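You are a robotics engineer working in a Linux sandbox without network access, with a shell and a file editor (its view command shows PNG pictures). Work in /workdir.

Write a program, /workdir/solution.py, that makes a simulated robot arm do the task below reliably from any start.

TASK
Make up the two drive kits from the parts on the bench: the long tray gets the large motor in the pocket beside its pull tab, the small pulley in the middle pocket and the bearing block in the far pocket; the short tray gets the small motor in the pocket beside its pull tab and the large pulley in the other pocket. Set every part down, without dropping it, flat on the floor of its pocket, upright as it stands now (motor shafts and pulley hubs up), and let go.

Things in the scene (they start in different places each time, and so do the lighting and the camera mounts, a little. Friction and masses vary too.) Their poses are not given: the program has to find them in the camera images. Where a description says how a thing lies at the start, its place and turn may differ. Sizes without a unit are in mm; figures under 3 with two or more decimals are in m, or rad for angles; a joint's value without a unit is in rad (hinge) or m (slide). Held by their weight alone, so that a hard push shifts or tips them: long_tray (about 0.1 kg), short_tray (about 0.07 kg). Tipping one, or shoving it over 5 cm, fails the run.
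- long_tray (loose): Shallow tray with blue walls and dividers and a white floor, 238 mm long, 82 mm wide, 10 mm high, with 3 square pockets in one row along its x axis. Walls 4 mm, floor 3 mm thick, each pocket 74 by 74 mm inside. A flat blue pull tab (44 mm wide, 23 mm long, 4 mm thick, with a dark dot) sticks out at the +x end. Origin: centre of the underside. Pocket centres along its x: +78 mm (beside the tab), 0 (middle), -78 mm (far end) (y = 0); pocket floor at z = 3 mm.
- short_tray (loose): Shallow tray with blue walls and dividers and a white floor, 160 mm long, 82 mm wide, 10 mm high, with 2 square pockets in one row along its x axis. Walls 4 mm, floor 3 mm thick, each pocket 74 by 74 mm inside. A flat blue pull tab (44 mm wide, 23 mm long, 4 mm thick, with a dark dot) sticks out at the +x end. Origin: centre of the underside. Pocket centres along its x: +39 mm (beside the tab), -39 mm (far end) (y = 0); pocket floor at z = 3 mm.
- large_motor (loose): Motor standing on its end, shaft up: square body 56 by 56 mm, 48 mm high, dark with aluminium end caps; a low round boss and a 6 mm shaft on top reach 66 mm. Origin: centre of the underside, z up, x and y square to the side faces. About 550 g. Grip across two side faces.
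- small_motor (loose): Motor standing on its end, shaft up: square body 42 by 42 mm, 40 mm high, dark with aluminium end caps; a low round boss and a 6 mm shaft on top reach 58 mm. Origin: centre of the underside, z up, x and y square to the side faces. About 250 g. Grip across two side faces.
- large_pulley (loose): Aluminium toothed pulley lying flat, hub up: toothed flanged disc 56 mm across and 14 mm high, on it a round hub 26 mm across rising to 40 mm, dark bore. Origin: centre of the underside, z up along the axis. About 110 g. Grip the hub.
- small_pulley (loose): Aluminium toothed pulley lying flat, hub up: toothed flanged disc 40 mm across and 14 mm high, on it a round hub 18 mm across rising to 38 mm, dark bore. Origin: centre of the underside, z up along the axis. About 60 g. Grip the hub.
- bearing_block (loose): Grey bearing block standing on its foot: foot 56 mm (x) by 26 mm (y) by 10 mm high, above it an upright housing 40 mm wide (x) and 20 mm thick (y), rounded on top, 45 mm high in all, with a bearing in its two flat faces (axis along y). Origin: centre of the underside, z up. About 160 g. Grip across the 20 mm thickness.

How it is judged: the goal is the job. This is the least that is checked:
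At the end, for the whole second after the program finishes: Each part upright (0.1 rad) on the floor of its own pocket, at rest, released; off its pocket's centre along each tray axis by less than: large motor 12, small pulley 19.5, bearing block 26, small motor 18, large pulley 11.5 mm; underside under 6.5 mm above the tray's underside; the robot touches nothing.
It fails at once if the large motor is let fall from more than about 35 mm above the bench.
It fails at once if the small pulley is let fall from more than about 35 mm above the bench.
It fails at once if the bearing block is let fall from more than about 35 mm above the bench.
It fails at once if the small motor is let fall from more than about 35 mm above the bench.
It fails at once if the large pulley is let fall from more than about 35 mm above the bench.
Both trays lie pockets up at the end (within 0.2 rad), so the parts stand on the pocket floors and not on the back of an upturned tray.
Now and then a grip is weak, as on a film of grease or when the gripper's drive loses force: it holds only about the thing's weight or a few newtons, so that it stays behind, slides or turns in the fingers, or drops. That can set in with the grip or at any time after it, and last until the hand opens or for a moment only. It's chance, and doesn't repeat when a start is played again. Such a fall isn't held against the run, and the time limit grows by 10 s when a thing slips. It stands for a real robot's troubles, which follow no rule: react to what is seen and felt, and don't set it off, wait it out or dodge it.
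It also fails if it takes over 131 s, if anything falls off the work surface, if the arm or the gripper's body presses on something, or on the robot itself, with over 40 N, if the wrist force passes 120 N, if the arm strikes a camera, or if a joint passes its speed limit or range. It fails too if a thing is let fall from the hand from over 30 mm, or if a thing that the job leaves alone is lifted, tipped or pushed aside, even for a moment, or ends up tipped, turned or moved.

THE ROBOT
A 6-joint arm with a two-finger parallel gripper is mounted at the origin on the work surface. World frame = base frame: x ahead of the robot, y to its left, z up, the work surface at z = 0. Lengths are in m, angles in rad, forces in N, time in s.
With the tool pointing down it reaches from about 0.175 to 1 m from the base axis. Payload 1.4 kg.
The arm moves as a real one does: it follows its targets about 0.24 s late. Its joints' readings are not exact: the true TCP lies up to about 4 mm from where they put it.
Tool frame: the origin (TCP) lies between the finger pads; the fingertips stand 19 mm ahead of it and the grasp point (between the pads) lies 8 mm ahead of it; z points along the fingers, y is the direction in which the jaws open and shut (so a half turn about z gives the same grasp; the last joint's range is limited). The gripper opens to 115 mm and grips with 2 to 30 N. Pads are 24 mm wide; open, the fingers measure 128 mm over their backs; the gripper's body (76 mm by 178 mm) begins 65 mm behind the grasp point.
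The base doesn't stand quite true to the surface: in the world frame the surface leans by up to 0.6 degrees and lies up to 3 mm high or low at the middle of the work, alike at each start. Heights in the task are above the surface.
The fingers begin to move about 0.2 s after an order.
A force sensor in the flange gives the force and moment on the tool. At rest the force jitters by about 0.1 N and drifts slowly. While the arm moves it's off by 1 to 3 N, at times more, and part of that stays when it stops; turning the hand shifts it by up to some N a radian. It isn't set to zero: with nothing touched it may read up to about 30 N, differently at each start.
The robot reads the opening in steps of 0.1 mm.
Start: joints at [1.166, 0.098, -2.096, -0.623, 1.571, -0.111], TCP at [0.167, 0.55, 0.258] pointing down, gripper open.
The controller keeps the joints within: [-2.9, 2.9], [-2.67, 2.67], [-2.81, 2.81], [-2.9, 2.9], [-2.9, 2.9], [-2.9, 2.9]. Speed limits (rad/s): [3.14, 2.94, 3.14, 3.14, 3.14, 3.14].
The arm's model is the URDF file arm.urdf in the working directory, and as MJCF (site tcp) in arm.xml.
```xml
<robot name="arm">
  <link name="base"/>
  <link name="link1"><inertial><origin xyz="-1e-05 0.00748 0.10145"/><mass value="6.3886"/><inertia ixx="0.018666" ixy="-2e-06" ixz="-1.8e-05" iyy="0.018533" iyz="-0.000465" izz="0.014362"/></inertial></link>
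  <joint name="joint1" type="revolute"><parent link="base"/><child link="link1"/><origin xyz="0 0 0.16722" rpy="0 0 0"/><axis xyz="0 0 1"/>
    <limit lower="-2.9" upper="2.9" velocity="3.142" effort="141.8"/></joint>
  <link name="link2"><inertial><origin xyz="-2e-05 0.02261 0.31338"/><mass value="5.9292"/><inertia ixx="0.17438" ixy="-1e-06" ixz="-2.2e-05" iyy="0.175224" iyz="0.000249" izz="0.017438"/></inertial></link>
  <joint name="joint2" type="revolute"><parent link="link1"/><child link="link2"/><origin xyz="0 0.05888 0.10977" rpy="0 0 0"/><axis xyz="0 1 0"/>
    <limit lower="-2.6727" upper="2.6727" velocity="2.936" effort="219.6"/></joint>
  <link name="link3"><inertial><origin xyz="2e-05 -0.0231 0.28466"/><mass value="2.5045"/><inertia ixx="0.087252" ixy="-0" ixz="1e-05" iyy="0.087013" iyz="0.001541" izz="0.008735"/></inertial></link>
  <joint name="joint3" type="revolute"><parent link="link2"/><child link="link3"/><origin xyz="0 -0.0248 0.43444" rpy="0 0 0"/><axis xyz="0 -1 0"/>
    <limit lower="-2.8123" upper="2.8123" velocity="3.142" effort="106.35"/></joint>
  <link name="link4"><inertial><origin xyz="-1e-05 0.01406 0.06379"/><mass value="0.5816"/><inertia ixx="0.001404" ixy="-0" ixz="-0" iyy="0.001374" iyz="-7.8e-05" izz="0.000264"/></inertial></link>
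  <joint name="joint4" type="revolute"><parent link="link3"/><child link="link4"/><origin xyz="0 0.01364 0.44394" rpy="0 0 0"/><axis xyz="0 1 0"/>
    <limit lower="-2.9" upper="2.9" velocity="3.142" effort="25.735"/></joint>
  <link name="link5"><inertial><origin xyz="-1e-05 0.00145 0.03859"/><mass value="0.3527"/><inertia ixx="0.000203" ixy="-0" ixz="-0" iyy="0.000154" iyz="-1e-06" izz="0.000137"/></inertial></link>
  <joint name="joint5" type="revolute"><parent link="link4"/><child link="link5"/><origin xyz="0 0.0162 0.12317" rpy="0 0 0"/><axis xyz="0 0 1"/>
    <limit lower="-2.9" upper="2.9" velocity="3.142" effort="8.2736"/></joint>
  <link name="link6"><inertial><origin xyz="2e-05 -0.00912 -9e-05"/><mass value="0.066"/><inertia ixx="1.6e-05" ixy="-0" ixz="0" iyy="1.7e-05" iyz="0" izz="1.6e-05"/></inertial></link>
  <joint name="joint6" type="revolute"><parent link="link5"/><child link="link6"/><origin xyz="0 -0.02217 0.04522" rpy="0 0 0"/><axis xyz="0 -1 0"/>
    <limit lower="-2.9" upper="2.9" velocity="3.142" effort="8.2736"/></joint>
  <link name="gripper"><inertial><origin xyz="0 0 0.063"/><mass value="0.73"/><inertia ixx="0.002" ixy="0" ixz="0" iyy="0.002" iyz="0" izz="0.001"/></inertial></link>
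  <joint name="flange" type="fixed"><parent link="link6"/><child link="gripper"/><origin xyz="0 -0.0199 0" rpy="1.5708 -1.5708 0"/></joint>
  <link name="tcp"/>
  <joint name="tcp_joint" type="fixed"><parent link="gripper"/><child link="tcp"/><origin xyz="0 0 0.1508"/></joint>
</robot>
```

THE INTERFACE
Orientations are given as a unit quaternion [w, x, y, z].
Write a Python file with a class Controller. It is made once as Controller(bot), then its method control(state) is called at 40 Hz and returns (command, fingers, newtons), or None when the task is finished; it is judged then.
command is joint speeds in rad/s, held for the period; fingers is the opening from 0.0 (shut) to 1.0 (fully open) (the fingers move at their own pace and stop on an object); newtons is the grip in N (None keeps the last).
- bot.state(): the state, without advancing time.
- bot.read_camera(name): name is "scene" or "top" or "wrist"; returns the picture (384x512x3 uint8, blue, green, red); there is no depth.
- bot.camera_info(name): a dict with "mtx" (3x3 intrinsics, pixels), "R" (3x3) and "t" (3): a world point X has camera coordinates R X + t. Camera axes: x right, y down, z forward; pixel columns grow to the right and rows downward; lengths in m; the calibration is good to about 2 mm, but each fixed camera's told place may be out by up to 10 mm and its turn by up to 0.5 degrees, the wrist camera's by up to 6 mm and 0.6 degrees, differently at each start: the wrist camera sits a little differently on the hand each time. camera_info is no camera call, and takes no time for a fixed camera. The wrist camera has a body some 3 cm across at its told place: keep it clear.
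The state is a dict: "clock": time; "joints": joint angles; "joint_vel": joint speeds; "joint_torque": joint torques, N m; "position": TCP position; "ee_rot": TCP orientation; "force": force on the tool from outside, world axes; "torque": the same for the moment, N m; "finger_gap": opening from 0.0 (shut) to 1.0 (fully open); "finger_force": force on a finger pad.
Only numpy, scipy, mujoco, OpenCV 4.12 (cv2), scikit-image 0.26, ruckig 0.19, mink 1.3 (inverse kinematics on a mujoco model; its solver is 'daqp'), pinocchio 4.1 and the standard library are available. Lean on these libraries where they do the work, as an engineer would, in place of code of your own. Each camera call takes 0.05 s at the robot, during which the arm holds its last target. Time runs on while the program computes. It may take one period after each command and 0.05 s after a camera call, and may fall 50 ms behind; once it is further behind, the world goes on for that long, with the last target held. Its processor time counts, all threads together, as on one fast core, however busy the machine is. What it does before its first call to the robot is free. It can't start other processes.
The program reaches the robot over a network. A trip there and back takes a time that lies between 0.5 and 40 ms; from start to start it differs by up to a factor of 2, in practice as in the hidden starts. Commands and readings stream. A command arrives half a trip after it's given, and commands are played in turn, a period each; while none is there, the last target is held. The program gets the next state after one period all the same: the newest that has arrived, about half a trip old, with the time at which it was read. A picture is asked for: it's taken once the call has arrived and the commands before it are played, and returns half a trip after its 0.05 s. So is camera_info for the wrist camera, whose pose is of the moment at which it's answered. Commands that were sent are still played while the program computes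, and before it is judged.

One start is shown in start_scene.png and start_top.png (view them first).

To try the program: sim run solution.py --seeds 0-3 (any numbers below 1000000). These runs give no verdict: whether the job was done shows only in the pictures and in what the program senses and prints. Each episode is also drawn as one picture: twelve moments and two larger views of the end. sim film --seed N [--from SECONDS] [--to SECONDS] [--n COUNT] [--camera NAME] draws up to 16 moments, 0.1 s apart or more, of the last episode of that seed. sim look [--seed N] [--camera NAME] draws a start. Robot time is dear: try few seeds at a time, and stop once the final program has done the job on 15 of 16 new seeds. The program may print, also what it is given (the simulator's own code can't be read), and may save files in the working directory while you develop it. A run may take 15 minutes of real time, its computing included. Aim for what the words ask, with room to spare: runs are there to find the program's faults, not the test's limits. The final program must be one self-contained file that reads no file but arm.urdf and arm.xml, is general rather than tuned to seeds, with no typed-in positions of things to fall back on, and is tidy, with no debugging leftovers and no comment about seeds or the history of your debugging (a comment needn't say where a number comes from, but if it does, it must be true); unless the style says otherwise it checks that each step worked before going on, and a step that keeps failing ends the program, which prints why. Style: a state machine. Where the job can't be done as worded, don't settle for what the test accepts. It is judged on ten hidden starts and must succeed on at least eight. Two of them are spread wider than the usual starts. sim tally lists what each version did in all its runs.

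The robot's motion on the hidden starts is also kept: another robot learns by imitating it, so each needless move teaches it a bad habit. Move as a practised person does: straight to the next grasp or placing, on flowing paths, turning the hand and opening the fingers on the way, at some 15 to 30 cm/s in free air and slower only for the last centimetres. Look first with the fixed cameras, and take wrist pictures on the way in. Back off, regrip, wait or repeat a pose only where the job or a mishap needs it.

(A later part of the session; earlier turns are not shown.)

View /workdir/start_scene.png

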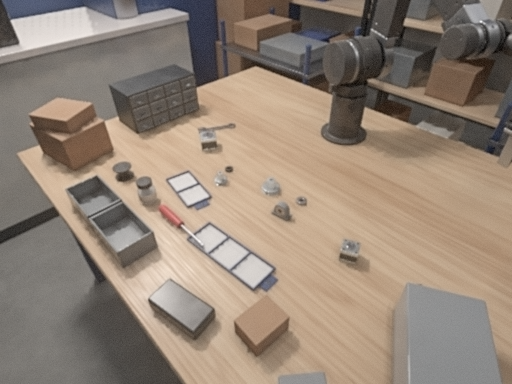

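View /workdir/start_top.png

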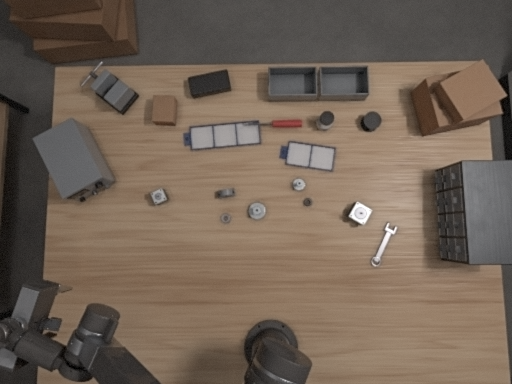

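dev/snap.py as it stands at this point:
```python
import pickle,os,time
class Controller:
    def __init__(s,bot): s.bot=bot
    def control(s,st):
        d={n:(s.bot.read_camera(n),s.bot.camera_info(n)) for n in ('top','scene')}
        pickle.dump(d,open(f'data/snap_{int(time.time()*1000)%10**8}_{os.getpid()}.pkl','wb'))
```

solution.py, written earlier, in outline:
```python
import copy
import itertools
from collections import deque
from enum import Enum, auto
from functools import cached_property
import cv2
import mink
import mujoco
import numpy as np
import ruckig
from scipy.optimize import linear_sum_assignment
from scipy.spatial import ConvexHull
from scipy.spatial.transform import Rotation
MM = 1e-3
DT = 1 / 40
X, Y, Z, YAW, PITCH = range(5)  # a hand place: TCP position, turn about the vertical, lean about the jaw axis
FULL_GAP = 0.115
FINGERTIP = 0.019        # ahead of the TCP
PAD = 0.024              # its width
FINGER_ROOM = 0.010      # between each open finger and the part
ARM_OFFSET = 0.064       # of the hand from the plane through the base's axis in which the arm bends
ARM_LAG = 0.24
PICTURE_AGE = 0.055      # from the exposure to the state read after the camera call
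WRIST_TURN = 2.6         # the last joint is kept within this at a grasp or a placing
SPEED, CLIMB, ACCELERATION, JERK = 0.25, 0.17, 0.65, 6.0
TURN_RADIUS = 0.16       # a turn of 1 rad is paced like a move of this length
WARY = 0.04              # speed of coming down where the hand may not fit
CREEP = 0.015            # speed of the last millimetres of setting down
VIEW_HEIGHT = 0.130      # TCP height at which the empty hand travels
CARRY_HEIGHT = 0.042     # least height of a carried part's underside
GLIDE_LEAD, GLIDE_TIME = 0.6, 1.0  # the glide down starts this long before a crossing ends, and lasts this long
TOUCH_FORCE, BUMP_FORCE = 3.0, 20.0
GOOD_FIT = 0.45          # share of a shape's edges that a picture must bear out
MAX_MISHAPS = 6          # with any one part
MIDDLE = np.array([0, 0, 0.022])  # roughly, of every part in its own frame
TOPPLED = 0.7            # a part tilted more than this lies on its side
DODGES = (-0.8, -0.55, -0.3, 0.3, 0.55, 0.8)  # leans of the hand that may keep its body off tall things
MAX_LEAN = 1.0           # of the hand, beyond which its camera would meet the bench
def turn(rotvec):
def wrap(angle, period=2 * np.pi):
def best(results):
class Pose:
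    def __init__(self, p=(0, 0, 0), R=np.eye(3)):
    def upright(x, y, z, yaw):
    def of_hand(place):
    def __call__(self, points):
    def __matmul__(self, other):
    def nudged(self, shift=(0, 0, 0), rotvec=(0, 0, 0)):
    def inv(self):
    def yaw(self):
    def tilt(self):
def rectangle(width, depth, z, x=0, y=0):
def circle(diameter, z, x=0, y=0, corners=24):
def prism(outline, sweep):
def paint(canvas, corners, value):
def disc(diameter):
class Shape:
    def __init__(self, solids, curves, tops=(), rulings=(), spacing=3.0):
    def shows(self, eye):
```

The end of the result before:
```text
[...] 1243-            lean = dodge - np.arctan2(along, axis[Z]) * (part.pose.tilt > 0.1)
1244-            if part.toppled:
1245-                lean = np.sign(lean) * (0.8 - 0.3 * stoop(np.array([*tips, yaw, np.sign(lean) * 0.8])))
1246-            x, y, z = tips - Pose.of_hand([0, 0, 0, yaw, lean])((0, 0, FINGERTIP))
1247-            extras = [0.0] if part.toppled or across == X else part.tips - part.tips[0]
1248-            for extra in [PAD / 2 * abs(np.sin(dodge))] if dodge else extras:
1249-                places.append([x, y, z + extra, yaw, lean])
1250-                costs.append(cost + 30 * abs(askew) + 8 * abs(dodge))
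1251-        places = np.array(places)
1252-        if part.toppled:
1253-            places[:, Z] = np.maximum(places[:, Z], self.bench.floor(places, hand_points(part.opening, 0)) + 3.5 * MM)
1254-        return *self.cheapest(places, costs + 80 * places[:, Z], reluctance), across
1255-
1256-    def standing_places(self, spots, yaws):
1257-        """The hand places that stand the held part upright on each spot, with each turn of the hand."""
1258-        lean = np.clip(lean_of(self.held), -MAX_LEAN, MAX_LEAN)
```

```bash
cd /workdir && md5sum solution.py && sim run solution.py --seeds 5000-5003
```

```text
1563ca2b83176f9f422880776839ece2  solution.py
seed 5000: ran (36.28 s, 0.46 s of it while the program computed)
  peaks (forces smoothed over 0.04 s; joint_speed as a share of its limit): {'wrist_N': 10.22, 'joint_speed': 0.36}
  printed:
      7.5 s  small motor: seated, +0.8 and -1.7 mm off the centre
     13.9 s  small pulley: seated, +2.3 and +0.9 mm off the centre
     21.0 s  large motor: seated, -0.9 and -2.6 mm off the centre
     27.1 s  bearing block: seated, -1.2 and -2.5 mm off the centre
     33.9 s  large pulley: seated, -0.0 and -3.0 mm off the centre
     35.0 s  both kits are made up
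seed 5001: ran (42.49 s, 0.81 s of it while the program computed)
  peaks (forces smoothed over 0.04 s; joint_speed as a share of its limit): {'wrist_N': 42.55, 'joint_speed': 0.49}
  printed:
      8.1 s  large motor: seated, -0.3 and -1.6 mm off the centre
     13.6 s  small pulley: seated, -0.7 and -2.7 mm off the centre
     19.4 s  bearing block: seated, -1.5 and -2.0 mm off the centre
     25.5 s  large pulley: is not to be seen where it was let go
     33.3 s  large pulley: seated, -0.9 and -3.4 mm off the centre
     40.1 s  small motor: seated, +0.0 and -1.5 mm off the centre
     41.2 s  both kits are made up
seed 5002: ran (37.55 s, 0.86 s of it while the program computed)
  peaks (forces smoothed over 0.04 s; joint_speed as a share of its limit): {'wrist_N': 11.08, 'joint_speed': 0.27}
  printed:
      9.5 s  bearing block: seated, -0.6 and -2.8 mm off the centre
     16.5 s  large pulley: seated, -0.8 and -2.9 mm off the centre
     23.4 s  small motor: seated, -1.2 and -3.4 mm off the centre
     29.5 s  small pulley: seated, -0.2 and -2.3 mm off the centre
     35.1 s  large motor: seated, -0.9 and -3.4 mm off the centre
     36.2 s  both kits are made up
seed 5003: ran (43.52 s, 0.85 s of it while the program computed)
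  peaks (forces smoothed over 0.04 s; joint_speed as a share of its limit): {'wrist_N': 11.13, 'joint_speed': 0.46}
  printed:
      8.3 s  small pulley: seated, +1.3 and -2.5 mm off the centre
     15.5 s  bearing block: seated, -1.6 and -3.1 mm off the centre
     21.3 s  large motor: seated, -0.3 and -3.0 mm off the centre
     26.6 s  large pulley: seated, +0.3 and -1.9 mm off the centre
     32.5 s  small motor: does not stand right in its pocket
     36.5 s  small motor: slid 10 mm in the fingers
     41.2 s  small motor: seated, +1.1 and -2.7 mm off the centre
     42.2 s  both kits are made up
seed 5000 drawn, picture: /workdir/pics/film_52_5000.png
seed 5001 drawn, picture: /workdir/pics/film_52_5001.png
seed 5002 drawn, picture: /workdir/pics/film_52_5002.png
seed 5003 drawn, picture: /workdir/pics/film_52_5003.png
4 run
```

```bash
cd /workdir && sim film --seed 5001 --from 22 --to 26.5 --n 16 --camera wrist; sim film --seed 5003 --from 28.2 --to 37.2 --n 16 --camera wrist; sim tally | tail -3
```

```text
picture: /workdir/pics/part_6_5001.png
picture: /workdir/pics/part_7_5003.png
version 7, dev/topple.py: 1 runs, on seeds 5; peak wrist force 33 N, highest fall 2 mm, largest shift of a thing to be left alone 0 mm
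version 8, dev/dbg.py: 7 runs, on seeds 32,41,89,140,143,161; peak wrist force 57 N, highest fall 0 mm, largest shift of a thing to be left alone 0 mm
version 9, solution.py as it stands: 4 runs, on seeds 5000-5003; peak wrist force 42 N, highest fall 3 mm, largest shift of a thing to be left alone 53 mm
```

View /workdir/pics/part_6_5001.png

View /workdir/pics/part_7_5003.png

View /workdir/pics/film_52_5001.png

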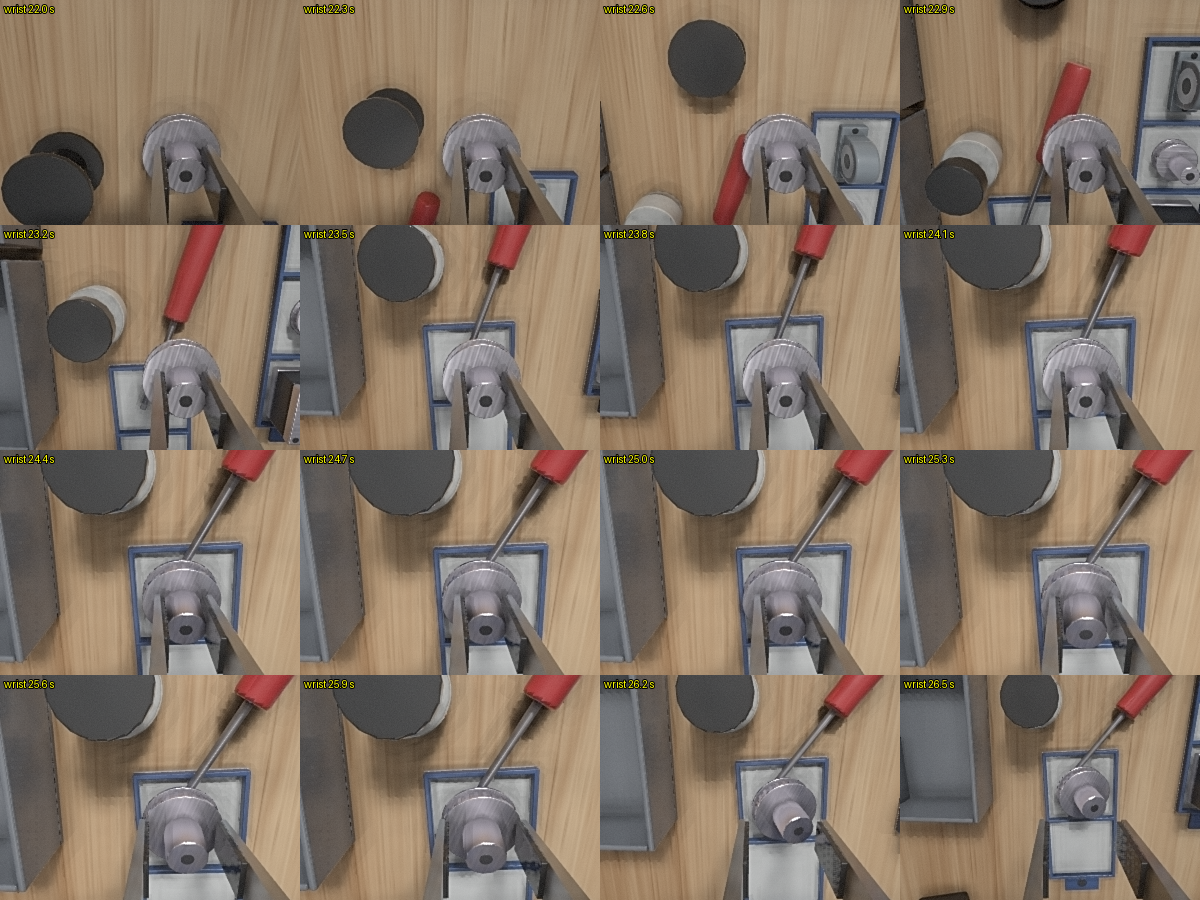

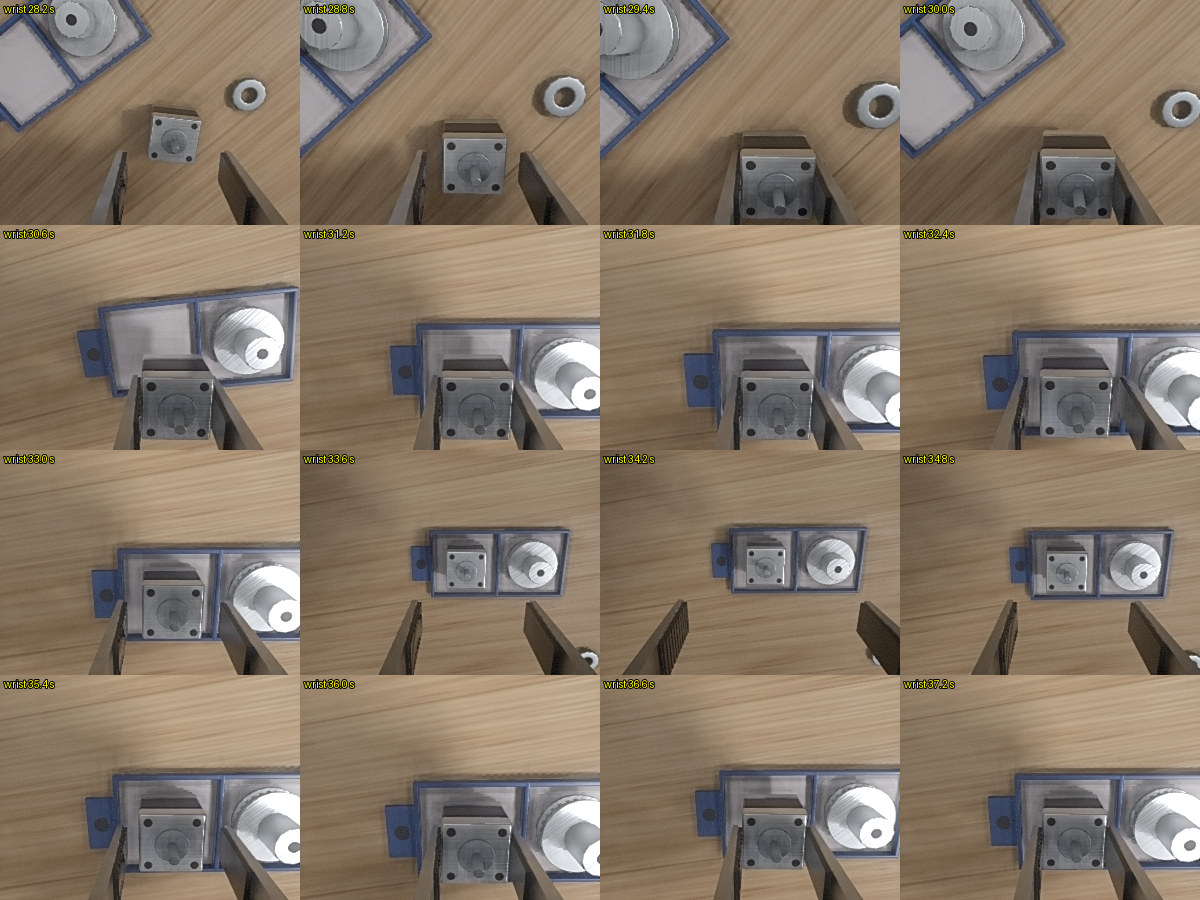

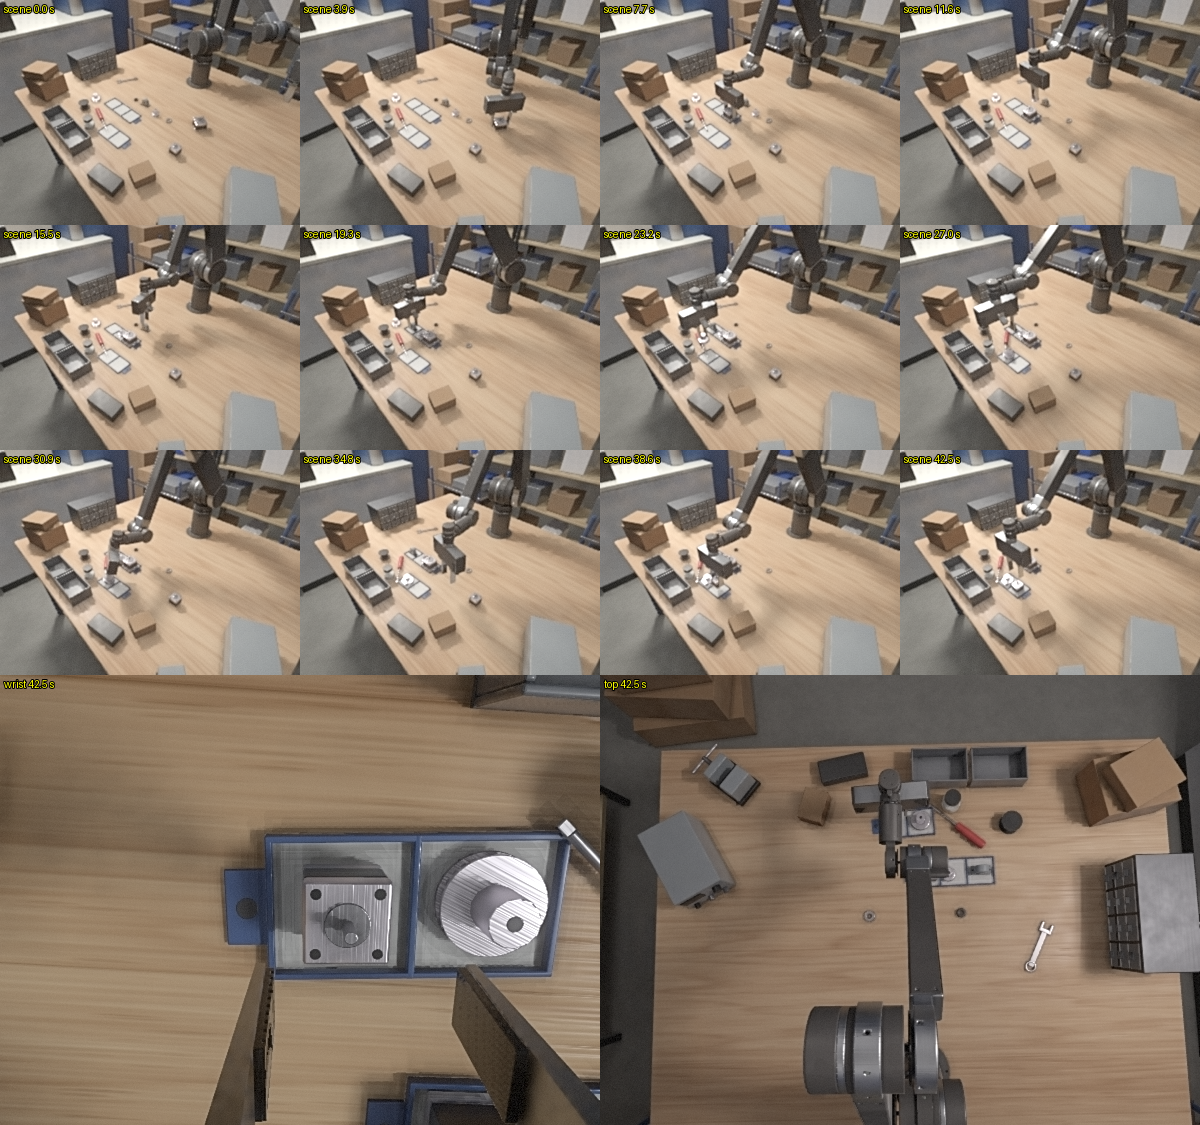

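```bash
cd /workdir && sim run dev/dbg.py --seeds 5003; sim run dev/snap.py --seeds 5001; ls -t data | head -2; sim look --seed 5001 --camera top;  sim look --seed 5001 --camera scene; sim film --seed 5001 --from 0 --to 0.1 --n 1 --camera top
```

```bash
cd /workdir && cat > dev/t17.py <<'E'
import sys;sys.path.insert(0,'.')
from solution import *
import pickle,glob
d=pickle.load(open(sorted(glob.glob('data/snap*'))[0],'rb'));R=[]
for i in range(168):
    im=cv2.imread(f'looks/top_{i}.png');top=View(im,d['top'][1]['mtx'],Pose(d['top'][1]['t'],d['top'][1]['R']).inv)
    B=Bench();B.find_trays(top)
    red=(top.warmth>top.bench_level(top.warmth)+.35).astype(np.uint8);red[:90]=0;red[250:]=0;red[:,:120]=0;red[:,400:]=0
    n,l,st,c=cv2.connectedComponentsWithStats(red)
    if n<2: print('none',i);continue
    k=1+st[1:,4].argmax();pts=np.array([top.unproject((x,y),.012)[:2] for y,x in np.argwhere(l==k)]);m=pts.mean(0);ax=np.linalg.svd(pts-m)[2][0];ax*=np.sign(ax[1])
    line=np.c_[m+np.outer(np.linspace(.05,.145,20),ax),np.zeros(20)]
    dep=max((.037-np.abs(p.tray.pose.inv(line)-p.pocket)[:,:2].max(1)).max() for p in B.parts)
    u,v=top.project(line[12]).astype(int)
    R.append((dep,i,cv2.resize(im[v-35:v+35,u-55:u+55],None,fx=4,fy=4,interpolation=cv2.INTER_CUBIC)))
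R.sort(key=lambda r:-r[0]);print([(r[1],round(r[0]*1e3)) for r in R[:16]])
cv2.imwrite('m.png',np.vstack([np.hstack([r[2] for r in R[i:i+4]]) for i in (0,4,8)]))
E
OMP_NUM_THREADS=1 python dev/t17.py
```

View /workdir/m.png

```text
seed 5003: ran (34.76 s, 0.68 s of it while the program computed)
  peaks (forces smoothed over 0.04 s; joint_speed as a share of its limit): {'wrist_N': 10.83, 'joint_speed': 0.46}
  printed:
    tag 19188542_28221
      8.2 s  small pulley: seated, +1.3 and -2.4 mm off the centre
     15.3 s  bearing block: seated, -1.6 and -3.3 mm off the centre
     21.2 s  large motor: seated, -0.2 and -3.0 mm off the centre
     26.5 s  large pulley: seated, +0.3 and -1.9 mm off the centre
     32.4 s  small motor: seated, +0.1 and -1.6 mm off the centre
     33.5 s  both kits are made up
seed 5003 drawn, picture: /workdir/pics/film_53_5003.png
1 run
seed 5001: ran (1.41 s)
  peaks (forces smoothed over 0.04 s; joint_speed as a share of its limit): {'wrist_N': 0.01, 'joint_speed': 0.0}
1 run
snap_19235890_29843.pkl
run_19188542_28221.pkl
picture: /workdir/pics/look_225.png
picture: /workdir/pics/look_226.png
picture: /workdir/pics/part_8_5001.png
```

```text
none 34
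none 35
none 54
none 70
none 71
none 83
none 93
none 100
none 144
none 151
none 165
[(110, 35), (52, 30), (96, 23), (167, 11), (133, 10), (163, -5), (135, -10), (2, -11), (156, -14), (60, -17), (142, -19), (89, -21), (31, -24), (72, -24), (164, -25), (139, -27)]
```

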